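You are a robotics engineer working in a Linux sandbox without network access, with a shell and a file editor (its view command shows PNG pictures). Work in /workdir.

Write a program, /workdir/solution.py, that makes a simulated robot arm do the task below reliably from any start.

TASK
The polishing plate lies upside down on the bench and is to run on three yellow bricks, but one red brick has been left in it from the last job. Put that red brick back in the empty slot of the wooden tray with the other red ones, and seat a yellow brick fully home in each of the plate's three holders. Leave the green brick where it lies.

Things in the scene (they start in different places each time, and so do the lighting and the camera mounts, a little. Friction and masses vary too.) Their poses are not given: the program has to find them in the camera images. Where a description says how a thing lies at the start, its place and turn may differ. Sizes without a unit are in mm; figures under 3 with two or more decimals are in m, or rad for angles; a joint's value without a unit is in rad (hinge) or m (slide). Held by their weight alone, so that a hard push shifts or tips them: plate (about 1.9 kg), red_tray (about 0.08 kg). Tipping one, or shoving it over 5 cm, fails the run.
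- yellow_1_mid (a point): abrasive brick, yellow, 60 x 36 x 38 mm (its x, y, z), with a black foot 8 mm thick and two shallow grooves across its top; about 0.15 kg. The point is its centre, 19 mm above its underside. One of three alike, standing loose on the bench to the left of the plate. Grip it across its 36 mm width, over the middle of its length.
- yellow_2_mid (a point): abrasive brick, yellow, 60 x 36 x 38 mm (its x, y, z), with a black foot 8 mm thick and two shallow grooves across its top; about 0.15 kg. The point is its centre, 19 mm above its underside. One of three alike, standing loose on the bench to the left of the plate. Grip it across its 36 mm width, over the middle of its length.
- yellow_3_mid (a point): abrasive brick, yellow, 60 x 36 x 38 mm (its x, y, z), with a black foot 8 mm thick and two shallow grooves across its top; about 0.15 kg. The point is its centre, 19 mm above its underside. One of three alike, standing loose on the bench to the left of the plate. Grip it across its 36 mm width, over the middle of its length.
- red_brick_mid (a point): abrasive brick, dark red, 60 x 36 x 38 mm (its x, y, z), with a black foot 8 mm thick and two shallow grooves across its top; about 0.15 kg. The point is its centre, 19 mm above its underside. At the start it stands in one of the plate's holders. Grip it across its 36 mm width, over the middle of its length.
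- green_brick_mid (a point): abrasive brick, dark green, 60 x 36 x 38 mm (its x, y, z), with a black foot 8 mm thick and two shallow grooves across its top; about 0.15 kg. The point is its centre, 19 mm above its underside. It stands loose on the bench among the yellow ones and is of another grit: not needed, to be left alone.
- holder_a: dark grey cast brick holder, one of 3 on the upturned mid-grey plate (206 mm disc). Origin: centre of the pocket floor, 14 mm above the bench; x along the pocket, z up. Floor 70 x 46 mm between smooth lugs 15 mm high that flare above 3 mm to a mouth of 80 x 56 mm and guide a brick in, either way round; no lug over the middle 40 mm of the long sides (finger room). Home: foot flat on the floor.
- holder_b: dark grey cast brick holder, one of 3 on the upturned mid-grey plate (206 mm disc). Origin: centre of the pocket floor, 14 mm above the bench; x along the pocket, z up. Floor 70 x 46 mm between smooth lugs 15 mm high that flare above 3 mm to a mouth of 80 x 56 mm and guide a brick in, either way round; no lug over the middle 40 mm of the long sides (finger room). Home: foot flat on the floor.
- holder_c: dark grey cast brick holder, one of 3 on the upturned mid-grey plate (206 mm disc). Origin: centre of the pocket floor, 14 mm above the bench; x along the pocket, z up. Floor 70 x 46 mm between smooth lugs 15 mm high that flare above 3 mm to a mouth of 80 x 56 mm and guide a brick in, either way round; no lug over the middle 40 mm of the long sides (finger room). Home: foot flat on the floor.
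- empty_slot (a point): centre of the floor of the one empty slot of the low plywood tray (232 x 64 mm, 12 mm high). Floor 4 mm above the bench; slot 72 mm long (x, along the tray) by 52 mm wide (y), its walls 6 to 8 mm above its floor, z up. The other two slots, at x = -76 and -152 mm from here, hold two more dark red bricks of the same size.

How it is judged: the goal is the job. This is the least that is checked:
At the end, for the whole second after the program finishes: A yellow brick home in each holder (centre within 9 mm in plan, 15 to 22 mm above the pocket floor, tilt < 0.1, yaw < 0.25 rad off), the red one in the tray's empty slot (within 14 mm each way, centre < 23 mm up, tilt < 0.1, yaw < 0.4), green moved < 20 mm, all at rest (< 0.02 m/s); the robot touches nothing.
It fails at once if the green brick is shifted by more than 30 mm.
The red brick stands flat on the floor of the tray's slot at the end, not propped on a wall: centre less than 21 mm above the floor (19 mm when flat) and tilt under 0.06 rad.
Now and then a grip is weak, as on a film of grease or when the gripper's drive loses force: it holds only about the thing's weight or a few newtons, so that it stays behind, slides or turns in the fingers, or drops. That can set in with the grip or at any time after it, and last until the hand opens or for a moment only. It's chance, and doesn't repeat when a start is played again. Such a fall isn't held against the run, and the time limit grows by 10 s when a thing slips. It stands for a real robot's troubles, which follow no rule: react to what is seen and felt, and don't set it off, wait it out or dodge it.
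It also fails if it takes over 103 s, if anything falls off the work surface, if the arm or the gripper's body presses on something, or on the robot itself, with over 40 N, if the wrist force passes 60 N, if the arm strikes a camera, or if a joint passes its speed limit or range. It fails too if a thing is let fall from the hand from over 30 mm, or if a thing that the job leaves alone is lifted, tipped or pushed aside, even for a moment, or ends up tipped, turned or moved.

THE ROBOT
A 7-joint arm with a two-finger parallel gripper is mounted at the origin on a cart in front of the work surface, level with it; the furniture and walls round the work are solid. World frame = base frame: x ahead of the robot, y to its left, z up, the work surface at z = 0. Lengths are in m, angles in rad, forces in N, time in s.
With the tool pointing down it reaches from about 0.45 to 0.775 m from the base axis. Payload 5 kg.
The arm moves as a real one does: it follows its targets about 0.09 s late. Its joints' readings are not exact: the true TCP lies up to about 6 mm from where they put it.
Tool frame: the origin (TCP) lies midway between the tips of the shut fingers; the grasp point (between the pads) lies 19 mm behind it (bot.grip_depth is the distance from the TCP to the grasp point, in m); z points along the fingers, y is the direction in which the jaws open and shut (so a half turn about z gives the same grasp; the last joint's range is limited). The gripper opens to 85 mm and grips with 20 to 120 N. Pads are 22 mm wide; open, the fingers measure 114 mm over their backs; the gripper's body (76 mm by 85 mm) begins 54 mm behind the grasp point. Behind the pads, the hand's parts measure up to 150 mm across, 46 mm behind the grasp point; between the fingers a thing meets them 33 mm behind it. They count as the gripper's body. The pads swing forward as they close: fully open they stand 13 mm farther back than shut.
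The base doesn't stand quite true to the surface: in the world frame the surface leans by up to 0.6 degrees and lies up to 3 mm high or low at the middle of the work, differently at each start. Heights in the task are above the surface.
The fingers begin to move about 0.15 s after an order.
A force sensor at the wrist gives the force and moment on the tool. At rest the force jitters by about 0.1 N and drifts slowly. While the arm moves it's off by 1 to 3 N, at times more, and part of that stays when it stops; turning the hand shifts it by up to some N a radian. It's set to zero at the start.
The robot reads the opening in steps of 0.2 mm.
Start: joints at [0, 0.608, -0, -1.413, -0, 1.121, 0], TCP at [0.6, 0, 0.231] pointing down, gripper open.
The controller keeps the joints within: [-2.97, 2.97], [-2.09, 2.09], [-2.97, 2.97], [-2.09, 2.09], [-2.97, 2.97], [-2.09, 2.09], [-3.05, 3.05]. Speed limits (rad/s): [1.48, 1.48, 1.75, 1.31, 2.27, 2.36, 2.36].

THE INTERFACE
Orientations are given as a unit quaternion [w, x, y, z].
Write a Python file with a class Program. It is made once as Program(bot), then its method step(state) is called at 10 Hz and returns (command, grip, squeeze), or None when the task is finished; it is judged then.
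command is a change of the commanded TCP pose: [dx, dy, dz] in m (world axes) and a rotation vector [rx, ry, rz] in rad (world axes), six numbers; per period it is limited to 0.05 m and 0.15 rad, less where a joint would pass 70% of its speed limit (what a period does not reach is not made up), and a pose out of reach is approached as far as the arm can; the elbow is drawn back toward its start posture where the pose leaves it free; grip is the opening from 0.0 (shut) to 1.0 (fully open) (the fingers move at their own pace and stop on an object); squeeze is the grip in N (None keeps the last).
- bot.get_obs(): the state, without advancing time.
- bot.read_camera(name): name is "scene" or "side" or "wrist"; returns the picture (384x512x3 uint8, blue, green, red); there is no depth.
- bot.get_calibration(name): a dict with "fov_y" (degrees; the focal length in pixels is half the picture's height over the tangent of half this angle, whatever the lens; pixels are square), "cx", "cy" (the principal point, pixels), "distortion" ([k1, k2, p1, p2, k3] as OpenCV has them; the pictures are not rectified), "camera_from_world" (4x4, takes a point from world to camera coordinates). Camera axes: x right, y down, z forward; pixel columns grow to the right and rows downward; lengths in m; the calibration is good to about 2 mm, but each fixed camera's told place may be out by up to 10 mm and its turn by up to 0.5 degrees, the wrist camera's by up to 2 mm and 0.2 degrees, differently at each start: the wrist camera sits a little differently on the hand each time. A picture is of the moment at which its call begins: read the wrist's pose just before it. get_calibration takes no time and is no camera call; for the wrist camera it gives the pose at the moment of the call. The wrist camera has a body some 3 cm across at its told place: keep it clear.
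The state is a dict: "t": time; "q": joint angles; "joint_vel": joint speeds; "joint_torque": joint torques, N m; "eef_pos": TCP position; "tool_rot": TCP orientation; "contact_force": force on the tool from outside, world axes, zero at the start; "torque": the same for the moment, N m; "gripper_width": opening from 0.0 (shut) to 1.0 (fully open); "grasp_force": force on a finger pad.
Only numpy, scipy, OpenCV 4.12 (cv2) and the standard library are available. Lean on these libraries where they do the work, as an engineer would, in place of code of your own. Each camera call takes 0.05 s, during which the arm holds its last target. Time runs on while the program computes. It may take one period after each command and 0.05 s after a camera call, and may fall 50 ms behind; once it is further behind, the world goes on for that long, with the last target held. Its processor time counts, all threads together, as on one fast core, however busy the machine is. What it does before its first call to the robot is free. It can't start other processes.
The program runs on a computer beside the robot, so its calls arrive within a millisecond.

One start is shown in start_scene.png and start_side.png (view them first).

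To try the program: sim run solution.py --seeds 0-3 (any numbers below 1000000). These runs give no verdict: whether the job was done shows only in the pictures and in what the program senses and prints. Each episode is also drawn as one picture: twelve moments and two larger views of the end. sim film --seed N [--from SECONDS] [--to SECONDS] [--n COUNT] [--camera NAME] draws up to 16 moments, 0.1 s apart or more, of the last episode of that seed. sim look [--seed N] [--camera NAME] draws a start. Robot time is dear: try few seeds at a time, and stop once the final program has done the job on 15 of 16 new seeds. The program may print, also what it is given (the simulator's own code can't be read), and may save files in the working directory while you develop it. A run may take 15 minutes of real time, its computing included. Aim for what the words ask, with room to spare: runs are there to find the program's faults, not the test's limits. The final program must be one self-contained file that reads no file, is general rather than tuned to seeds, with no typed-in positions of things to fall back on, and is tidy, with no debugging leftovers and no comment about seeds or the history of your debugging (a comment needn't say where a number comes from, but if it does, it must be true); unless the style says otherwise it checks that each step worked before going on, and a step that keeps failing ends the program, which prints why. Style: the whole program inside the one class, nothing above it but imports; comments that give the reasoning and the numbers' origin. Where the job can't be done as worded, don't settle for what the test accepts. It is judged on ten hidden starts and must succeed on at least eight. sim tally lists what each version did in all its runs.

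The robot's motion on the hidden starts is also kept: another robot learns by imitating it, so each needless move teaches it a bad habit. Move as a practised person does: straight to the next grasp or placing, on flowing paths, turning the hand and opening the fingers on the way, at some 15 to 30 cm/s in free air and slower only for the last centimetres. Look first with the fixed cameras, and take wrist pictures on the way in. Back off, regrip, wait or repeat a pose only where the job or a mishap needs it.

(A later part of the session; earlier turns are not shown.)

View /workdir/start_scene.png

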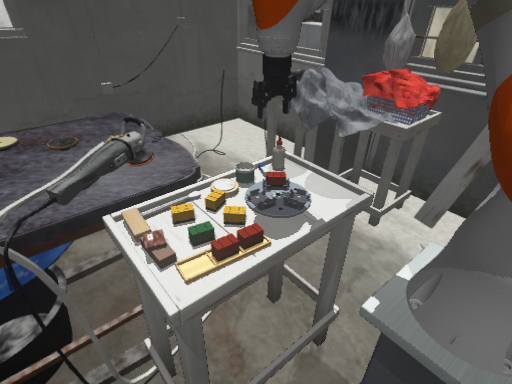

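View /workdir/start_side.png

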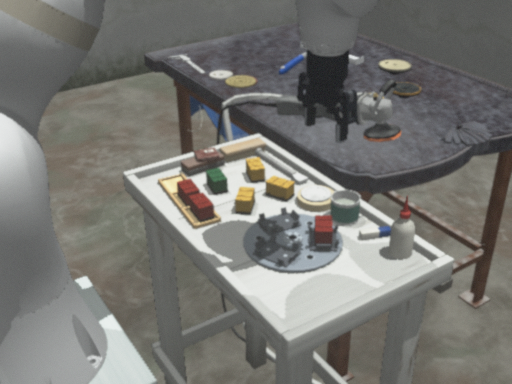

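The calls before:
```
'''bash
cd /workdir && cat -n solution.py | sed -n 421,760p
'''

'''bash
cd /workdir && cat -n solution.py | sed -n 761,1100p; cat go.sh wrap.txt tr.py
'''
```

```text
   421	        """The lean about the jaw axis that stands a brick held like this on its foot."""
   422	        x, _, z = held_rot.apply([0, 0, 1])
   423	        return np.arctan2(x, -z)
   424	
   425	    def can_reach(self, p, rot):
   426	        """Judges the elbow, wrist and last joint. The arm is taken for an iiwa 14 (shoulder 0.36
   427	        high, links 0.42 and 0.40, wrist to TCP 0.30), which agrees with the stated start pose."""
   428	        axis = rot.apply(self.UP)
   429	        # The elbow's limits must hold over the last 12 cm of the way in, which is also the way out.
   430	        wrists = p - np.outer([0.30, 0.36, 0.42], axis) - 0.36 * self.UP
   431	        spans = np.linalg.norm(wrists, axis=1)
   432	        if spans.min() < 0.412 or spans.max() > 0.79:
   433	            return False
   434	        (x, y, z), span = wrists[0], spans[0]
   435	        bearing = np.arctan2(y, x)
   436	        forearm = np.arcsin(z / span) - np.arccos((span ** 2 + 0.40 ** 2 - 0.42 ** 2) / (2 * span * 0.40))
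   437	        out, sideways, up = self.turn(-bearing).apply(axis)
   438	        bend = forearm + np.arctan2(-up, out)   # keep it on this side of the straight, singular wrist
   439	        twist = self.wrap(self.yaw_of(rot) - bearing)
   440	        # Leaning sideways uses up some of the last joint. And moves take the short way round, so a
   441	        # turn of nearly half a circle might be made through that joint's stop.
   442	        return (0.1 < bend < 1.9 and abs(twist) < 2.4 - 1.3 * abs(sideways)
   443	                and abs(twist + bearing - self.wound_yaw()) < 2.9)
   444	
   445	    def wound_yaw(self):
   446	        """The hand's yaw, counted on past a half turn where the last joint has wound that far."""
   447	        bearing = np.arctan2(self.target[1], self.target[0])
   448	        return bearing + self.wrap(self.yaw_of(self.target_rot) - bearing)
   449	
   450	    def hand_points(self, opening):
   451	        """Points on the pads, the linkage, the body and the camera, in the tool's frame."""
   452	        pads = product((-0.011, 0, 0.011), (opening / 2, opening / 2 + 0.012), (0, -0.015, -0.030))
   453	        links = product((-0.019, 0.019), (opening / 2 + 0.01, opening / 2 + 0.03), (-0.048, -0.065))
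   454	        body = product((-0.038, 0, 0.038), (0.015, 0.043), (-0.073, -0.11))
   455	        side = np.array([*pads, *links, *body])
   456	        return np.r_[side, side * [1, -1, 1], self.corners(self.camera, 0.018)]
   457	
   458	    def obstacles(self, brick):
   459	        """Everything known but this brick, as boxes (centre, rotation, half sizes)."""
   460	        boxes = [(p, rot, self.BRICK) for p, rot, _ in self.other_bricks(brick)]
   461	        boxes.append((self.tray.p + self.tray.rot.apply([-self.SLOT_PITCH, 0, 0.002]), self.tray.rot,
   462	                      [0.116, 0.032, 0.006]))
   463	        for k in range(3):
   464	            p, rot = self.seat(k)
   465	            # The lugs at a holder's two ends, with the 40 mm of finger room between them.
   466	            boxes += [(p + rot.apply([x, 0, -0.0115]), rot, [0.011, 0.030, 0.0075]) for x in (-0.031, 0.031)]
   467	        return boxes
   468	
   469	    def room(self, points, boxes):
   470	        """Each point's distance from the bench, plate, clutter and boxes; negative inside them."""
   471	        offset = points - self.plate.p
   472	        off_plate = np.linalg.norm(offset[..., :2], axis=-1) - self.PLATE_RADIUS
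   473	        room = np.minimum(offset[..., 2], np.maximum(off_plate, offset[..., 2] - self.HOLDER_HEIGHT))
   474	        # Clutter is only roughly known, so it makes a place a last resort but does not rule it out.
   475	        off_clutter = self.clutter.query(points[..., :2])[0] - 0.002
   476	        room = np.minimum(room, np.maximum(np.maximum(off_clutter, offset[..., 2] - 0.03), 0))
   477	        for p, rot, half in boxes:
   478	            room = np.minimum(room, np.max(np.abs((points - p) @ rot.as_matrix()) - half, -1))
   479	        return room
   480	
   481	    def carry_height(self, brick, held, goal):
   482	        """The TCP height that takes the brick 30 mm over all that stands near its way: enough for it
   483	        to slide right out of the fingers without being dragged into anything, and no more, so that
   484	        a fall stays short."""
   485	        way = np.linspace(self.target[:2], goal[0][:2], 20)
   486	        top = max([self.plate.p[2] + 0.03] + [
   487	            p[2] + np.abs(rot.as_matrix()[2]) @ half for p, rot, half in self.obstacles(brick)
   488	            if np.linalg.norm(way - p[:2], axis=1).min() < 0.085])
   489	        corners = held.p + held.rot.apply(self.corners(0, self.BRICK))
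   490	        hang = max(-rot.apply(corners)[:, 2].min() for rot in (self.target_rot, goal[1], self.DOWNWARD))
   491	        return max(top + 0.030 + hang, self.target[2] + 0.03)
   492	
   493	    # ------------------------------------------------------------------ motion
   494	
   495	    def travel(self, aim, height=0.0, watch=lambda left: None, axial=False, landing=False):
   496	        """Moves to aim(), by way of the given height, blending in any change of aim() as it goes.
   497	        watch(path left) runs each period and can end the move by returning a reason."""
   498	        goal, goal_rot = aim()
   499	        places, rots, lefts = self.route(goal, goal_rot, height, axial, landing)
   500	        trim = np.zeros(6)
   501	        for k, left in enumerate(lefts):
   502	            self.resync()
   503	            force = np.linalg.norm(self.state["contact_force"])
   504	            # A contact that the move starts from takes three periods to die away.
   505	            trouble = watch(left) or (k > 2 and force > 14 and "met something on the way")
   506	            if trouble:
   507	                if force > 7 or self.last[2] < -0.002:   # touching, or heading down onto something
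   508	                    yield self.draw_back()
   509	                else:
   510	                    yield self.command(self.target + 0.4 * self.last[:3], self.target_rot)
   511	                return trouble
   512	            p, rot = aim()
   513	            wanted = np.r_[p - goal, (rot * goal_rot.inv()).as_rotvec()]
   514	            trim += (wanted - trim) * max(0.5, 1 / (len(lefts) - k))
   515	            for _ in range(20):
   516	                yield self.command(places[k] + trim[:3], Rotation.from_rotvec(trim[3:]) * rots[k])
   517	                if self.shortfall() < 0.005:
   518	                    break
   519	                self.resync()   # the joints could not keep up: catch up before going further
   520	            else:
   521	                raise RuntimeError("the arm cannot follow its path")
   522	
   523	    def route(self, p, rot, height, axial, landing):
   524	        """An arch with rounded corners from the present target to (p, rot), one pose a period.
   525	        Its legs are plumb, or along the tool if axial; the hand turns on the part between them."""
   526	        start = np.r_[self.target, 0, 0, 0]
   527	        end = np.r_[p, (rot * self.target_rot.inv()).as_rotvec() * self.LEVER]
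   528	        points = [start]
   529	        for point, tool in ((start, self.target_rot), (end, rot)):
   530	            if height > point[2] + 0.002:
   531	                back = -tool.apply(self.UP) if axial else self.UP
   532	                points.append(point + np.r_[back * (height - point[2]) / back[2], 0, 0, 0])
   533	        points.append(end)
   534	        path, u = [start[None]], np.linspace(0, 1, 25)[:, None]
   535	        for k in range(1, len(points) - 1):
   536	            # A parabola takes up to 48 mm of each leg, leaving the first and last quarter straight.
   537	            corner, ends = points[k], []
   538	            for other in (k - 1, k + 1):
   539	                leg = points[other] - corner
   540	                share = 0.75 if other in (0, len(points) - 1) else 0.5
   541	                ends.append(corner + leg * min(share, 0.048 / (np.linalg.norm(leg) + 1e-9)))
   542	            path.append((1 - u) ** 2 * ends[0] + 2 * u * (1 - u) * corner + u ** 2 * ends[1])
   543	        path = np.vstack(path + [end[None]])
   544	        lengths = np.linalg.norm(np.diff(path, axis=0).reshape(-1, 2, 3), axis=2).max(1)
   545	        s = np.r_[0, np.cumsum(lengths + 1e-7)]
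   546	        fine = np.linspace(0, s[-1], max(20, int(s[-1] / 0.001)))
   547	        path = np.array([np.interp(fine, s, column) for column in path.T]).T
   548	
   549	        # Speed: 1.1 m/s2 in bends, 0.2 m/s to or from the base (the elbow's limit), and a taper
   550	        # over the last centimetres; then the acceleration limit between any two points.
   551	        tangent = np.gradient(path[:, :3], fine, axis=0)
   552	        bend = np.linalg.norm(np.gradient(tangent, fine, axis=0), axis=1)
   553	        radial = np.abs(np.sum(tangent[:, :2] * path[:, :2], 1)) / np.linalg.norm(path[:, :2], axis=1)
   554	        left = s[-1] - fine
   555	        taper = np.maximum(self.CREEP, 5 * left - 0.002) if landing else 0.04 + 4 * left
   556	        speed = np.min([np.sqrt(1.1 / (bend + 1e-6)), 0.2 / (radial + 1e-6), taper], 0)
   557	        speed = np.r_[0.01, np.minimum(speed[1:], self.SPEED)]
   558	        speed = np.sqrt(np.min(speed ** 2 + 2 * self.ACCEL * np.abs(fine[:, None] - fine), 1))
   559	        times = np.r_[0, np.cumsum(2 * np.diff(fine) / (speed[1:] + speed[:-1]))]
   560	        ticks = np.linspace(0, times[-1], int(np.ceil(times[-1] / self.DT)) + 1)[1:]
   561	        poses = np.array([np.interp(ticks, times, column) for column in np.c_[path, left].T]).T
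   562	        return poses[:, :3], Rotation.from_rotvec(poses[:, 3:6] / self.LEVER) * self.target_rot, poses[:, 6]
   563	
   564	    def command(self, p, rot):
   565	        """One period's order, kept inside the interface's limits so that the target stays known."""
   566	        move, spin = p - self.target, (rot * self.target_rot.inv()).as_rotvec()
   567	        move *= min(1, 0.04 / (np.linalg.norm(move) + 1e-12))
   568	        spin *= min(1, 0.145 / (np.linalg.norm(spin) + 1e-12))
   569	        self.target, self.target_rot = self.target + move, Rotation.from_rotvec(spin) * self.target_rot
   570	        self.last = np.r_[move, spin]
   571	        return self.last, self.opening / self.STROKE, self.SQUEEZE
   572	
   573	    def hold(self):
   574	        return self.command(self.target, self.target_rot)
   575	
   576	    def draw_back(self):
   577	        """Takes back what the arm has not yet done of its commands, and a millimetre more."""
   578	        return self.command(self.state["eef_pos"] + 0.001 * self.UP, self.target_rot)
   579	
   580	    def slack(self):
   581	        """How far the controller's target is from ours, as it drops what a joint cannot do. The
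   582	        arm trails its target by 0.78 of the last command (measured), give or take 0.15."""
   583	        if self.period > 0.17:   # a long computation gave the arm time to catch up
   584	            return np.zeros(6)
   585	        p, rot = self.hand(self.state)
   586	        error = np.r_[p - self.target, (rot * self.target_rot.inv()).as_rotvec()] + 0.78 * self.last
   587	        for part, noise in ((slice(0, 3), 0.001), (slice(3, 6), 0.004)):
   588	            noise += 0.15 * np.linalg.norm(self.last[part])
   589	            error[part] *= max(0, 1 - noise / (np.linalg.norm(error[part]) + 1e-12))
   590	        return error
   591	
   592	    def shortfall(self):
   593	        return np.linalg.norm(self.slack() * np.r_[1, 1, 1, self.LEVER])
   594	
   595	    def resync(self):
   596	        error = 0.7 * self.slack()
   597	        self.target, self.target_rot = self.target + error[:3], Rotation.from_rotvec(error[3:]) * self.target_rot
   598	
   599	    def width(self):
   600	        return self.state["gripper_width"] * self.STROKE
   601	
   602	    # ------------------------------------------------------------------ finding things
   603	
   604	    def survey(self):
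   605	        """The first look. The wrist camera has the plate under it; the fixed cameras, once lined
   606	        up with it on the red brick, show the rest of the bench."""
   607	        scene, side, wrist = views = [self.look(name) for name in ("scene", "side", "wrist")]
   608	        self.camera = wrist.hand[1].inv().apply(wrist.eye - wrist.hand[0])
   609	        self.find_plate(wrist)
   610	        seats = [self.seat(k) for k in range(3)]
   611	        tops = np.array([p + rot.apply(self.corners(0.012 * self.UP, self.BRICK / 2)) for p, rot in seats])
   612	        redness = np.mean([self.sample(self.paint(view, "red"), self.project(view, tops)) for view in views], (0, 2))
   613	        if redness.max() < 0.12:
   614	            raise RuntimeError("no red brick is to be seen in the plate")
   615	        self.red = self.new_brick("red", *seats[redness.argmax()])
   616	        self.update([wrist], self.red, [0.004, 0.004, 0.001, 0, 0, 0.1])
   617	        self.line_up(scene)
   618	        self.line_up(side)
   619	        self.yellows = self.find_bricks(views, "yellow", 3)
   620	        self.green, = self.find_bricks(views, "green", 1)
   621	        self.find_tray(views)
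   622	        self.movable = [self.red] + self.yellows
   623	        self.find_clutter(wrist)
   624	        corners = [p + rot.apply(self.corners(0, half)) for p, rot, half in self.obstacles(None)]
   625	        self.work_area = cv2.convexHull(np.vstack([self.plate_rim(), *corners])[:, :2].astype(np.float32))
   626	
   627	    def new_brick(self, colour, p=None, rot=None):
   628	        return SimpleNamespace(colour=colour, p=p, rot=rot, shape=self.brick_shape, samples=10, home=None, tries=0)
   629	
   630	    def other_bricks(self, brick):
   631	        """Pose and colour of every brick but this one, with the two that stay in the tray."""
   632	        spare = [(self.tray.p + self.tray.rot.apply([-k * self.SLOT_PITCH, 0, self.BRICK[2]]), self.tray.rot, "red")
   633	                 for k in (1, 2)]
   634	        return spare + [(b.p, b.rot, b.colour) for b in self.movable + [self.green] if b is not brick]
   635	
   636	    def line_up(self, view):
   637	        """A fixed camera's told pose may be 10 mm and 0.5 degrees out, about 10 pixels in all.
   638	        Over so small a bench that is nearly a plain shift of the picture."""
   639	        _, _, pixels, normal, length = self.outline(
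   640	            view, self.brick_shape, self.red.p[None], self.red.rot.as_matrix()[None], 8)
   641	        shifts = np.mgrid[-14:14.1:0.5, -14:14.1:0.5].reshape(2, -1).T
   642	        pixels, paint = pixels + shifts[:, None, None], self.paint(view, "red")
   643	        contrast = self.sample(paint, pixels - normal) - self.sample(paint, pixels + normal)
   644	        self.trims[view.name] = shifts[np.argmax(contrast.mean(2) @ length)]
   645	        view.c = view.c + self.trims[view.name]
   646	
   647	    def bench_grid(self, z, step=0.006):
   648	        """Points at a height above the bench, over all of it that the arm could work on."""
   649	        return np.mgrid[0.36:0.80:step, -0.45:0.48:step, 0:1].reshape(3, -1).T + (self.plate.p[2] + z) * self.UP
   650	
   651	    def find_bricks(self, views, colour, count):
   652	        """Tries standing bricks at the places where both fixed cameras see the colour."""
   653	        grid = self.bench_grid(self.BRICK[2])
   654	        level = np.min([self.sample(cv2.blur(self.paint(view, colour), (7, 7)), self.project(view, grid))
   655	                        for view in views[:2]], 0)
   656	        places, yaws = grid[np.argsort(-level)[:110 * count]], np.arange(10) * np.pi / 10
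   657	        p, R = np.repeat(places, len(yaws), 0), np.tile(self.turn(yaws).as_matrix(), (len(places), 1, 1))
   658	        order = np.argsort(-self.match(views, self.new_brick(colour), p, R))
   659	        bricks = []
   660	        while len(bricks) < count:
   661	            if not len(order):
   662	                raise RuntimeError(f"only {len(bricks)} of {count} {colour} bricks are to be seen")
   663	            brick = self.new_brick(colour, p[order[0]], Rotation.from_matrix(R[order[0]]))
   664	            if self.update(views, brick, [0.006, 0.006, 0.002, 0, 0, 0.2], share=0.3):
   665	                bricks.append(brick)
   666	            order = order[np.linalg.norm(p[order] - p[order[0]], axis=1) > 0.045]
   667	        return bricks
   668	
   669	    def find_tray(self, views):
   670	        """The tray is a wooden outline round two red bricks in a row and one slot without."""
   671	        def redness(points):
   672	            return np.min([self.sample(self.paint(view, "red"), self.project(view, points))
   673	                           for view in views[:2]] + [np.full(points.shape[:-1], 0.3)], 0)
   674	
   675	        def filling(p, R):   # 1 if the two slots behind p look full and its own empty
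   676	            full = [np.mean([redness(p + R @ [x - k * self.SLOT_PITCH, 0, 0.028]) for x in (-0.018, 0, 0.018)], 0)
   677	                    for k in range(3)]
   678	            return (np.minimum(full[1], full[2]) - full[0]) / 0.3
   679	
   680	        self.tray = SimpleNamespace(colour="wood", shape=self.tray_shape, samples=24)
   681	        grid, turns = self.bench_grid(0.004), self.turn(np.radians(np.arange(0, 360, 4))).as_matrix()
   682	        middles = grid[redness(grid + 0.028 * self.UP) > 0.2]
   683	        R = np.tile(turns, (len(middles), 1, 1))
   684	        p = np.repeat(middles, len(turns), 0) + self.SLOT_PITCH * R[:, :, 0]
   685	        likely = filling(p, R) > 0.6
   686	        if likely.any():
   687	            p, R = p[likely], R[likely]
   688	            best = np.argmax(self.match(views, self.tray, p, R))
   689	            self.tray.p, self.tray.rot = p[best], Rotation.from_matrix(R[best])
   690	            spread = [0.008, 0.008, 0.0005, 0, 0, 0.08]
   691	            self.update(views, self.tray, spread, share=0.15)
   692	            # The long sides fit anywhere along the tray, so slide it until the ends fit too.
   693	            p = self.tray.p + np.outer(np.arange(-0.04, 0.04, 0.002), self.tray.rot.apply([1, 0, 0]))
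   694	            R = np.tile(self.tray.rot.as_matrix(), (len(p), 1, 1))
   695	            self.tray.p = p[np.argmax(self.match(views, self.tray, p, R, 0.004))]
   696	            if self.update(views, self.tray, spread, share=0.2) and filling(self.tray.p[None], R[:1]) > 0.4:
   697	                return
   698	        raise RuntimeError("no tray with one empty end slot is to be seen")
   699	
   700	    def find_clutter(self, view):
   701	        """Places where the wrist camera shows something coloured that is no part of the job, such
   702	        as a roll of tape. Its height is not known; it is taken to be 30 mm."""
   703	        for p, rot, half in self.obstacles(None):
   704	            self.hide(view, p + rot.apply(self.corners(0, half)), 7)
   705	        self.hide(view, self.plate_rim(), 7)
   706	        coloured = ((view.saturation > 0.115) & (view.value > 60) & (view.hidden == 0)).astype(np.uint8)
   707	        coloured = cv2.morphologyEx(coloured, cv2.MORPH_OPEN, np.ones((3, 3), np.uint8))
   708	        grid = self.bench_grid(0.012, 0.003)
   709	        self.clutter = KDTree(grid[self.sample(coloured, self.project(view, grid), 0, 0) > 0, :2])
   710	
   711	    def search(self, brick):
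   712	        """Finds a brick that may lie anywhere, on any face or propped on something. Returns True
   713	        if the wrist camera bears the result out; if not, it is still the best place to look next."""
   714	        views = [self.look(name, brick) for name in ("scene", "side", "wrist")]
   715	        # The fall may have moved other things too.
   716	        self.update_home(views[2], "slot" if brick is self.red else 0)
   717	        self.update(views[2:], self.green, [0.005, 0.005, 0.001, 0, 0, 0.15], least=22)
   718	        grid = np.vstack([self.bench_grid(z) for z in np.arange(0.019, 0.07, 0.008)])
   719	        level = 0
   720	        for view in views:
   721	            size = int(0.03 * view.f / np.linalg.norm(view.eye - self.target * [1, 1, 0]))
   722	            paint = np.where(view.hidden, 0.08, self.paint(view, brick.colour) ** 2)
   723	            level = level + self.sample(cv2.blur(paint, (size, size)), self.project(view, grid), 0.08)
   724	
   725	        # Lying on each face and propped at a third and two thirds of a quarter turn, at 24 yaws.
   726	        # The brick's half-turn symmetry leaves one of each pair of opposite faces to try.
   727	        lies = [(k * np.pi / 6, 0) for k in range(7)] + [(0, k * np.pi / 6) for k in range(1, 6)]
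   728	        lies += [(0.4, 0.4), (0.4, -0.4), (np.pi / 2, 0.5), (np.pi / 2, -0.5), (np.pi / 2, 1.1), (np.pi / 2, -1.1)]
   729	        R = Rotation.from_euler("xyz", [(*lie, k * np.pi / 12) for lie in lies for k in range(24)]).as_matrix()
   730	        nudges = np.r_[np.outer([-0.014, 0, 0.014], self.UP), 0.006 * np.eye(3), -0.006 * np.eye(3)]
   731	        R = np.repeat(R, len(nudges), 0)
   732	        guesses, floor = [], 0.7 * level.max()
   733	        while level.max() > floor and len(guesses) < 3 * len(lies):
   734	            near = np.linalg.norm(grid - grid[level.argmax()], axis=1) < 0.04
   735	            centre = np.average(grid[near], 0, np.maximum(level[near] - 0.8 * level.max(), 0))
   736	            level[near] = 0
   737	            p = centre + np.tile(nudges, (len(R) // len(nudges), 1)) - 0.004 * R[:, :, 2]
   738	            score = self.likelihood(views, brick, p, R, 0.005).reshape(len(lies), -1)
   739	            best = score.argmax(1) + np.arange(len(lies)) * score.shape[1]
   740	            guesses += [(score.flat[k], p[k], Rotation.from_matrix(R[k])) for k in best]
   741	        fits = []
   742	        for _, p, rot in sorted(guesses, key=lambda guess: -guess[0])[:12]:
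   743	            guess = self.new_brick(brick.colour, p, rot)
   744	            # A guess that lies flat is fitted so first, and then with its tilt free as well.
   745	            for sway in (0, 0.2) if self.lies_flat(rot) else (0.2, 0.2):
   746	                guess.p, guess.rot, _, _ = self.fit(views, guess, [0.006] * 3 + [sway, sway, 0.2])
   747	                score = self.likelihood(views, brick, guess.p[None], guess.rot.as_matrix()[None], 0.002)[0]
   748	                # A free tilt can always fit a little better, so lying flat gets a head start.
   749	                fits.append((score + 0.1 * (sway == 0), guess.p, guess.rot))
   750	        # The wrist camera's picture is the sharpest, and has the last word among the best.
   751	        finalists = []
   752	        for score, p, rot in sorted(fits, key=lambda fit: -fit[0])[:6]:
   753	            guess, sway = self.new_brick(brick.colour, p, rot), 0 if self.lies_flat(rot) else 0.03
   754	            p, rot, agree, in_sight = self.fit(views[2:], guess, [0.003, 0.003, 0.002, sway, sway, 0.1], reach=0.005)
   755	            finalists.append((score + 0.5 * agree / (in_sight + 1), agree >= max(22, 0.65 * in_sight), p, rot))
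   756	        _, borne_out, brick.p, brick.rot = max(finalists, key=lambda fit: fit[0])
   757	        return borne_out
   758	
   759	    def likelihood(self, views, brick, p, R, reach):
   760	        """match(), less a penalty where the foot would show but the picture is not black, and for
```

```text
   761	        a corner under the bench. The coloured body alone looks much the same on any side."""
   762	        score = self.match(views, brick, p, R, reach)
   763	        # Points on the foot, each with its outward normal scaled by its share of the sole's area.
   764	        foot = [([x, s * 0.018, -0.015], [0, s * 0.074, 0]) for x in (-0.02, 0, 0.02) for s in (-1, 1)]
   765	        foot += [([s * 0.03, y, -0.015], [s * 0.067, 0, 0]) for y in (-0.009, 0.009) for s in (-1, 1)]
   766	        foot += [([x, y, -0.019], [0, 0, -0.167]) for x in (-0.02, 0, 0.02) for y in (-0.009, 0.009)]
   767	        points, normals = np.array(foot).transpose(1, 0, 2)[:, None] @ R.transpose(0, 2, 1)
   768	        points = points + p[:, None]
   769	        for view in views:
   770	            sight = view.eye - points
   771	            shown = np.maximum(np.sum(normals * sight, -1), 0) / np.linalg.norm(sight, axis=-1)
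   772	            wrong = np.clip(np.maximum((view.value - 65) / 40, 3 * self.paint(view, brick.colour) - 0.6), 0, 1)
   773	            score -= np.sum(shown * self.sample(wrong * (1 - view.hidden), self.project(view, points)), 1)
   774	        lowest = p[:, 2] - np.abs(R[:, 2]) @ self.BRICK - self.plate.p[2]
   775	        return score - 30 * np.maximum(0, -0.004 - lowest)
   776	
   777	    def update_home(self, view, home):
   778	        if home == "slot":
   779	            self.update([view], self.tray, [0.004, 0.004, 0.003, 0, 0, 0.04], least=20)
   780	        else:
   781	            self.update_plate(view)
   782	
   783	    def update_held(self, view, brick, held):
   784	        """Measures how the brick sits in the fingers, then masks it out of the picture. Returns
   785	        whether it was seen there."""
   786	        p, rot = view.hand
   787	        seen = self.new_brick(brick.colour, p + rot.apply(held.p), rot * held.rot)
   788	        seen.samples = 20
   789	        # The pads leave it free to slide along x and z and to pivot about y. Its small play along
   790	        # y is the camera's own offset, which thereby cancels against the seat's.
   791	        found = self.update([view], seen, [0.006, 0.0015, 0.006, 0, 0.05, 0], frame=rot, share=0.7, least=30)
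   792	        if found:
   793	            highest = held.p[2] - 0.002   # it cannot slide upward, but a like colour behind it could suggest so
   794	            held.p = np.maximum(rot.inv().apply(seen.p - p), [-np.inf, -np.inf, highest])
   795	            if (rot.inv() * seen.rot * held.rot.inv()).magnitude() > 0.05:   # twice this picture's noise
   796	                held.rot = rot.inv() * seen.rot
   797	        self.hide(view, seen.p + seen.rot.apply(self.corners(0, self.BRICK)))
   798	        return found
   799	
   800	    # ------------------------------------------------------------------ the plate
   801	
   802	    def plate_marks(self):
   803	        """Places, radii and signs (dark -1, bright 1) of the hub's bore, the three holes and the two
   804	        bolts in each pocket floor, as triangulated from wrist pictures. They show even in shadow."""
   805	        marks = [([0, 0, 0.016], 0.0072, -1)]
   806	        for k in range(3):
   807	            rot = self.turn(k * 2 * np.pi / 3)
   808	            marks.append((rot.apply([-0.070, 0, 0.010]), 0.006, -1))
   809	            marks += [(rot.apply([self.HOLDER_RADIUS, y, self.HOLDER_HEIGHT]), 0.0045, 1) for y in (-0.02, 0.02)]
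   810	        return [np.array(column) for column in zip(*marks)]
   811	
   812	    def plate_rim(self):
   813	        return self.plate.p + self.turn(np.arange(24) * np.pi / 12).apply([self.PLATE_RADIUS, 0, 0])
   814	
   815	    def plan_view(self, view, centre, step, n):
   816	        """The level plane round a point as seen from above. In log brightness a shadow is an offset."""
   817	        grid = np.mgrid[-n:n + 1, -n:n + 1, 0:1][..., 0].transpose(1, 2, 0) * step
   818	        return np.log(self.sample(view.value, self.project(view, centre + grid), 100.0) + 5)
   819	
   820	    def find_plate(self, view):
   821	        """Tries every dark spot as the hub, at every turn, against the pattern of the marks."""
   822	        step, n, centre = 0.002, 130, np.r_[self.target[:2], 0.012]
   823	        plan, spots = self.plan_view(view, centre, step, n), {}
   824	        # The caps keep one strong spot from outvoting the pattern.
   825	        for sign, operation, size, cap in ((-1, cv2.MORPH_BLACKHAT, 11, 0.5), (1, cv2.MORPH_TOPHAT, 7, 0.2)):
   826	            disc = cv2.getStructuringElement(cv2.MORPH_ELLIPSE, (size, size))
   827	            spots[sign] = np.minimum(cv2.GaussianBlur(cv2.morphologyEx(plan, operation, disc), (0, 0), 1.2), cap)
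   828	        hubs, turns = np.argwhere(spots[-1] > 0.25), self.turn(np.radians(np.arange(0, 120, 2)))
   829	        places, _, signs = self.plate_marks()
   830	        score = sum(map_coordinates(spots[sign], (hubs[:, None] + turns.apply(place)[:, :2] / step).T, order=1)
   831	                    for place, sign in zip(places, signs))
   832	        for _ in range(min(score.size, 8)):
   833	            turn, hub = np.unravel_index(score.argmax(), score.shape)
   834	            self.plate = SimpleNamespace(p=np.r_[centre[:2] + (hubs[hub] - n) * step, 0], rot=turns[int(turn)])
   835	            if self.update_plate(view, (0.01, 0.01, 0.01, 0.1)) >= 3:
   836	                return
   837	            score[:, np.linalg.norm(hubs - hubs[hub], axis=1) < 3] = 0
   838	        raise RuntimeError("the plate is not to be seen")
   839	
   840	    def update_plate(self, view, spread=(0.002, 0.002, 0.0007, 0.02)):
   841	        """Centres a disc on each mark in sight and fits x, y, z and yaw to them, within about
   842	        spread of the old pose. Returns the number of marks that agree."""
   843	        step, n, reach = 0.0006, 18, 10
   844	        radii = np.hypot(*np.mgrid[-n:n + 1, -n:n + 1]) * step
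   845	        places, pixels = [], []
   846	        for place, radius, sign in zip(*self.plate_marks()):
   847	            centre = self.plate.p + self.plate.rot.apply(place)
   848	            if self.sample(view.hidden, self.project(view, centre[None]), 1, 0)[0]:
   849	                continue
   850	            disc = np.clip((radius - radii) / 0.002 + 0.5, 0, 1) * sign
   851	            score = np.nan_to_num(cv2.matchTemplate(
   852	                self.plan_view(view, centre, step, n + reach), disc.astype(np.float32), cv2.TM_CCOEFF_NORMED,
   853	                mask=(radii < radius + 0.003).astype(np.float32)), posinf=0)
   854	            peak = np.array(np.unravel_index(score.argmax(), score.shape))
   855	            if score.max() > 0.88 and 0 < peak.min() and peak.max() < 2 * reach:
   856	                around = np.array([[score[tuple(peak + k * e)] for e in np.eye(2, dtype=int)] for k in (-1, 0, 1)])
   857	                places.append(centre - self.plate.p)
   858	                pixels.append(self.project(view, centre + np.r_[peak - reach + self.vertex(*around), 0] * step))
   859	        if len(places) < 2:
   860	            return 0
   861	
   862	        def cost(x):   # the marks are good to about 0.4 pixels
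   863	            points = self.plate.p + (x * spread)[:3] + self.turn(x[3] * spread[3]).apply(places)
   864	            return np.r_[(self.project(view, points) - pixels).ravel() / 0.4, x]
   865	
   866	        result = least_squares(cost, np.zeros(4), loss="soft_l1")
   867	        agree = np.sum(np.abs(result.fun[:-4]).reshape(-1, 2).max(1) < 2.5)
   868	        if agree >= 2:
   869	            change = result.x * spread
   870	            self.plate.p, self.plate.rot = self.plate.p + change[:3], self.turn(change[3]) * self.plate.rot
   871	        return agree
   872	
   873	    # ------------------------------------------------------------------ fitting outlines
   874	
   875	    def box(self, centre, half):
   876	        """A box's faces, and its edges with the two faces that meet there. The underside gets no
   877	        normal, so that it never counts as a coloured face: on a brick it is the black foot."""
   878	        normals = np.array([side * axis for axis in np.eye(3) for side in (-1, 1)])
   879	        pairs = np.array([(i, j) for i, j in combinations(range(6), 2) if i // 2 != j // 2])
   880	        middles = normals[pairs].sum(1)
   881	        return SimpleNamespace(faces=centre + normals * half, normals=normals * (normals[:, 2:] > -1), pairs=pairs,
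   882	                               middles=centre + middles * half, halves=(1 - np.abs(middles)) * half)
   883	
   884	    def outline(self, view, shape, p, R, count):
   885	        """For many poses at once, the edges that bound the coloured faces in sight: for each its
   886	        pose's number, sample points (own frame, pixels), outward normal and length in the picture."""
   887	        eye = np.einsum("nij,ni->nj", R, view.eye - p)
   888	        facing = (eye @ shape.normals.T > np.sum(shape.faces * shape.normals, 1))[:, shape.pairs]
   889	        pose, edge = np.nonzero(facing[..., 0] ^ facing[..., 1])
   890	        along = 0.9 * ((2 * np.arange(count)[:, None] + 1) / count - 1)   # short of the blurred corners
   891	        local = shape.middles[edge, None] + along * shape.halves[edge, None]
   892	        face = shape.faces[shape.pairs[edge, facing[pose, edge, 1].astype(int)], None]
   893	        pixels = self.project(view, np.hstack([face, local]) @ R[pose].transpose(0, 2, 1) + p[pose, None])
   894	        span = pixels[:, -1] - pixels[:, 1]
   895	        length = np.linalg.norm(span, axis=1) + 1e-9
   896	        normal = span[:, ::-1] * [1, -1] / length[:, None]
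   897	        normal *= np.sign(np.sum(normal * (pixels[:, 1] - pixels[:, 0]), 1))[:, None]
   898	        return pose, local, pixels[:, 1:], normal[:, None], length
   899	
   900	    def match(self, views, thing, p, R, reach=0.005):
   901	        """Scores poses by how much more colour lies just inside their outlines than just outside."""
   902	        total = np.zeros(len(p))
   903	        for view in views:
   904	            pose, _, pixels, normal, length = self.outline(view, thing.shape, p, R, 4)
   905	            step = normal * (reach * view.f / np.linalg.norm(view.eye - p[pose], axis=1))[:, None, None]
   906	            paint = self.paint(view, thing.colour)
   907	            contrast = self.sample(paint, pixels - step) - self.sample(paint, pixels + step)
   908	            contrast *= 1 - self.sample(view.hidden, pixels, 1, 0)
   909	            total += np.bincount(pose, contrast.mean(1) * length, len(p)) / (np.bincount(pose, length, len(p)) + 1e-9)
   910	        return total
   911	
   912	    def edges(self, view, thing, p, rot, reach):
   913	        """Looks across the expected outline for where the colour really ends. Returns the model
   914	        points that found an edge, those edges' pixels and normals, and how many were in sight."""
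   915	        _, local, pixels, normal, _ = self.outline(view, thing.shape, p[None], rot.as_matrix()[None], thing.samples)
   916	        normal = np.broadcast_to(normal, pixels.shape).reshape(-1, 2)
   917	        local, pixels = local.reshape(-1, 3), pixels.reshape(-1, 2)
   918	        n = max(3, int(reach * view.f / np.linalg.norm(view.eye - p)))
   919	        steps = np.arange(-n - 4, n + 5)
   920	        lines = pixels[:, None] + steps[:, None] * normal[:, None]
   921	        paint = self.sample(self.paint(view, thing.colour), lines)
   922	        hidden = self.sample(view.hidden, lines, 1, 0) > 0
   923	        if thing.colour == "wood":   # the red bricks stand in front of parts of the tray's rim
   924	            hidden |= self.sample(self.paint(view, "red"), lines) > 0.25
   925	        # Glare can halve the saturation of a dark red face; capped, the step to it is no edge.
   926	        level = np.minimum(paint, 0.28) if thing.colour == "red" else paint
   927	        fall = (level[:, 3:-5] - level[:, 5:-3]) * np.exp(-0.5 * (steps[4:-4] / n) ** 2)
   928	        # Saturation picks the edge, but shifts it towards the darker side. Chroma in linear light
   929	        # blurs evenly, so its steepest drop close by is the true place.
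   930	        rows, near = np.arange(len(paint))[:, None], 4 + fall.argmax(1)[:, None] + np.arange(-3, 4)
   931	        chroma = paint[rows, near] * self.sample(view.chroma_gain, lines[rows, near])
   932	        drop = chroma[:, :-2] - chroma[:, 2:]
   933	        peak = 1 + drop[:, 1:-1].argmax(1)[:, None]
   934	        offset = steps[near[rows, peak + 1]] + self.vertex(*(drop[rows, peak + k] for k in (-1, 0, 1)))
   935	        in_sight = ~hidden[:, n + 2:n + 7].any(1)
   936	        found = in_sight & (fall.max(1) > 0.08) & ~hidden[rows, near[:, 2:5]].any(1)
   937	        return local[found], (pixels + offset * normal)[found], normal[found], in_sight.sum()
   938	
   939	    def fit(self, views, thing, spread, frame=Rotation.identity(), reach=0.010):
   940	        """Fits a pose to the edges in three narrowing rounds. spread is how far the old pose may be
   941	        out, along and about the frame's axes. Returns the pose, and the number of edge points
   942	        within 1.2 pixels of it and of those in sight."""
   943	        def pose(x):
   944	            shift, turn = frame.apply((x * spread).reshape(2, 3))
   945	            return thing.p + shift, Rotation.from_rotvec(turn) * thing.rot
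   946	
   947	        def misses(x):
   948	            p, rot = pose(x)
   949	            return np.concatenate([np.sum((self.project(view, local @ rot.as_matrix().T + p) - pixels) * normal, 1)
   950	                                   for view, (local, pixels, normal, _) in zip(views, found)])
   951	
   952	        def cost(x):   # linear about the round's start; beyond scale pixels a miss loses weight
   953	            miss = miss0 + slope @ (x - x0)
   954	            return np.r_[0.5 * miss / (1 + (miss / scale) ** 2) ** 0.25, x]
   955	
   956	        x0 = np.zeros(6)
   957	        for width, scale in ((reach, 4.0), (reach / 2, 1.5), (0.002, 0.8)):
   958	            found = [self.edges(view, thing, *pose(x0), width) for view in views]
   959	            miss0 = misses(x0)
   960	            slope = np.array([(misses(x0 + 0.01 * e) - miss0) / 0.01 for e in np.eye(6)]).T
   961	            x0 = least_squares(cost, x0, method="lm", max_nfev=70).x
   962	        return *pose(x0), np.sum(np.abs(misses(x0)) < 1.2), sum(f[3] for f in found)
   963	
   964	    def update(self, views, thing, spread, frame=Rotation.identity(), share=0.55, least=14):
   965	        """fit(), taken over only if enough of the outline in sight agrees. Returns whether it was."""
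   966	        p, rot, agree, in_sight = self.fit(views, thing, spread, frame)
   967	        if agree < max(least, share * in_sight):
   968	            return False
   969	        thing.p, thing.rot = p, rot
   970	        return True
   971	
   972	    # ------------------------------------------------------------------ pictures
   973	
   974	    def look(self, name, brick=None):
   975	        """Takes a picture. If it is of one brick, others of its colour are masked out."""
   976	        cal, state = self.bot.get_calibration(name), self.bot.get_obs()
   977	        image = self.bot.read_camera(name)
   978	        R, t = cal["camera_from_world"][:3, :3], cal["camera_from_world"][:3, 3]
   979	        if name not in self.white:   # the brightest parts of the first picture are the white bench
   980	            pixels = image[::4, ::4].reshape(-1, 3)
   981	            white = np.median(pixels[pixels.min(1) >= np.percentile(pixels.min(1), 85)], 0)
   982	            self.white[name] = (white.mean() / white).astype(np.float32)
   983	        image = image * self.white[name]
   984	        hue, saturation, value = cv2.split(cv2.cvtColor(cv2.GaussianBlur(image, (0, 0), 0.6), cv2.COLOR_BGR2HSV))
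   985	        saturation *= value / (value + 8)   # damps the noise in black
   986	        light = cv2.GaussianBlur(cv2.pow(image, 2.2), (0, 0), 0.6)   # undoes the usual gamma
   987	        view = SimpleNamespace(
   988	            name=name, R=R, t=t, eye=-R.T @ t, hand=self.hand(state), lens=cal["distortion"],
   989	            f=image.shape[0] / 2 / np.tan(np.radians(cal["fov_y"]) / 2),
   990	            c=np.array([cal["cx"], cal["cy"]]) + self.trims.get(name, 0),
   991	            hue=hue, value=value, saturation=saturation,
   992	            chroma_gain=np.ptp(cv2.split(light), axis=0) / (saturation + 0.01),
   993	            hidden=np.zeros(value.shape, np.uint8), paints={})
   994	        if name == "wrist":
   995	            self.hide_gripper(view, state["gripper_width"] * self.STROKE)
   996	        if brick is not None:
   997	            for p, rot, colour in self.other_bricks(brick):
   998	                if colour == brick.colour:
   999	                    self.hide(view, p + rot.apply(self.corners(0, self.BRICK)), 3 if name == "wrist" else 1)
  1000	        return view
  1001	
  1002	    def hide_gripper(self, view, width):
  1003	        """Masks the palm, the pads and the links, sized to cover them in wrist pictures."""
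  1004	        view.hidden[310:] = 1
  1005	        p, rot = view.hand
  1006	        back = 0.013 * (width / self.STROKE) ** 2   # the pads swing back as they open
  1007	        for side, (out, behind, half) in product((-1, 1), ((0.004, 0.019, [0.011, 0.004, 0.019]),
  1008	                                                           (0.016, 0.052, [0.013, 0.020, 0.010]),
  1009	                                                           (0.030, 0.060, [0.013, 0.020, 0.008]))):
  1010	            self.hide(view, p + rot.apply(self.corners([0, side * (width / 2 + out), -behind - back], half)))
  1011	
  1012	    def hide(self, view, points, margin=3):
  1013	        hull = cv2.convexHull(self.project(view, points).clip(-2000, 2000).round().astype(np.int32))
  1014	        cv2.fillConvexPoly(view.hidden, hull, 1)
  1015	        cv2.polylines(view.hidden, [hull], True, 1, 2 * margin)
  1016	
  1017	    def paint(self, view, colour):
  1018	        """The picture's saturation where it has this hue, fading to 0 elsewhere."""
  1019	        if colour not in view.paints:
  1020	            hue, tolerance = self.HUES[colour]
  1021	            off = np.abs(view.hue - hue)
  1022	            view.paints[colour] = view.saturation * np.clip((tolerance - np.minimum(off, 360 - off)) / 10, 0, 1)
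  1023	        return view.paints[colour]
  1024	
  1025	    @staticmethod
  1026	    def project(view, points):
  1027	        """World points to pixels. These lenses have radial distortion only; the clamps keep points
  1028	        far out of view from folding back into the picture."""
  1029	        cam = points @ view.R.T + view.t
  1030	        xy = cam[..., :2] / np.maximum(cam[..., 2:], 0.01)
  1031	        r2 = np.minimum(xy[..., :1] ** 2 + xy[..., 1:] ** 2, 2.0)
  1032	        k1, k2, _, _, k3 = view.lens
  1033	        return view.c + view.f * xy * (1 + r2 * (k1 + r2 * (k2 + r2 * k3)))
  1034	
  1035	    @staticmethod
  1036	    def sample(image, pixels, outside=0.0, order=1):
  1037	        return map_coordinates(image, [pixels[..., 1], pixels[..., 0]], order=order, cval=outside)
  1038	
  1039	    # ------------------------------------------------------------------ geometry
  1040	
  1041	    @staticmethod
  1042	    def hand(state):
  1043	        return np.array(state["eef_pos"]), Rotation.from_quat(state["tool_rot"], scalar_first=True)
  1044	
  1045	    @staticmethod
  1046	    def turn(yaw):
  1047	        return Rotation.from_rotvec(np.multiply.outer(yaw, [0.0, 0.0, 1.0]))
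  1048	
  1049	    @staticmethod
  1050	    def yaw_of(rot):
  1051	        x, y, _ = rot.apply([1, 0, 0])
  1052	        return np.arctan2(y, x)
  1053	
  1054	    @staticmethod
  1055	    def wrap(angle):
  1056	        return (angle + np.pi) % (2 * np.pi) - np.pi
  1057	
  1058	    @staticmethod
  1059	    def lies_flat(rot):
  1060	        return np.abs(rot.as_matrix()[2]).max() > np.cos(0.01)
  1061	
  1062	    @staticmethod
  1063	    def corners(centre, half):
  1064	        """A box's eight corners; the even ones are its underside."""
  1065	        return centre + np.array(list(product((-1, 1), repeat=3))) * half
  1066	
  1067	    @staticmethod
  1068	    def vertex(before, at, after):
  1069	        """Where the parabola through three samples peaks, counted from the middle one."""
  1070	        return np.clip(0.5 * (after - before) / np.maximum(2 * at - before - after, 1e-6), -1, 1)
cat solution.py wrap.txt > dev.py; sim run dev.py --seeds $1


import pickle as _pk, time as _tm, os as _os
_Base = Program
class _Bot:
    def __init__(s, bot, f): s.b=bot; s.f=f; s.grip_depth=bot.grip_depth
    def get_calibration(s,n): s.c=s.b.get_calibration(n); return s.c
    def get_obs(s): s.o=s.b.get_obs(); return s.o
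    def read_camera(s,n):
        im=s.b.read_camera(n); _pk.dump(('img',n,s.c,s.o,im),s.f); return im
class Program(_Base):
    def __init__(s, bot):
        s._n='/workdir/data/run_%s.pkl'%_os.urandom(2).hex(); s._f=open(s._n,'wb'); print(s._n)
        super().__init__(_Bot(bot,s._f))
    def step(s, st):
        r=super().step(st)
        th=[(b.colour,b.p,b.rot) for b in getattr(s,'yellows',[])+[getattr(s,k) for k in('red','green','tray') if hasattr(s,k)]]
        _pk.dump(('step',st,r,s.target.copy(),th),s._f); s._f.flush(); return r
    def is_home(s,b,h,*a):
        r=super().is_home(b,h,*a); p,rot=s.seat(h)
        if np.linalg.norm(b.p-p)<.03: s.say('  home? %s %s off %s yaw %.2f tilt %.2f'%(h,r,(rot.inv().apply(b.p-p)*1000).round(1),s.wrap(2*(s.yaw_of(b.rot)-s.yaw_of(rot)))/2,np.arccos(min(1,b.rot.apply(s.UP)[2])))); return r
    def choose_grip(s,b,y):
        g=super().choose_grip(b,y)
        if g.cost>.05 or not g.direct: s.say('  grip %s open %.3f direct %s cost %.2f axis %s brick %s up %s'%(g.tip,g.opening,g.direct,g.cost,g.tool.apply(s.UP).round(2),b.p.round(3),b.rot.apply(s.UP).round(2)))
        return g
    def update_held(s,v,b,h):
        p=h.p; r=super().update_held(v,b,h)
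        if abs(h.p-p).max()>.0025 or abs(s.lean_to_stand(h.rot))>.04: s.say('  slid %s rot %s'%(((h.p-p)*1000).round(1),s.lean_to_stand(h.rot).round(2)))
        return r
    def update(s,views,t,*a,**k):
        r=super().update(views,t,*a,**k)
        if not r: s.say('  update failed: '+t.colour+str(a[0]))
        return r
    def search(s,b):
        r=super().search(b); s.say('  search %s p %s up %s'%(r,b.p.round(3),b.rot.apply(s.UP).round(2))); return r
from lib import *
import sys
L=load(sys.argv[1]); a,b=map(float,sys.argv[2:4])
for e in L:
    if e[0]=='step' and a<=e[1]['t']<=b:
        s=e[1]; print('%.2f'%s['t'],s['eef_pos'],'tgt',e[3],'w %.1f'%(s['gripper_width']*85),'g %.1f'%s['grasp_force'],s['contact_force'].round(1),s['torque'].round(2), e[2] and round(e[2][1]*85))
```

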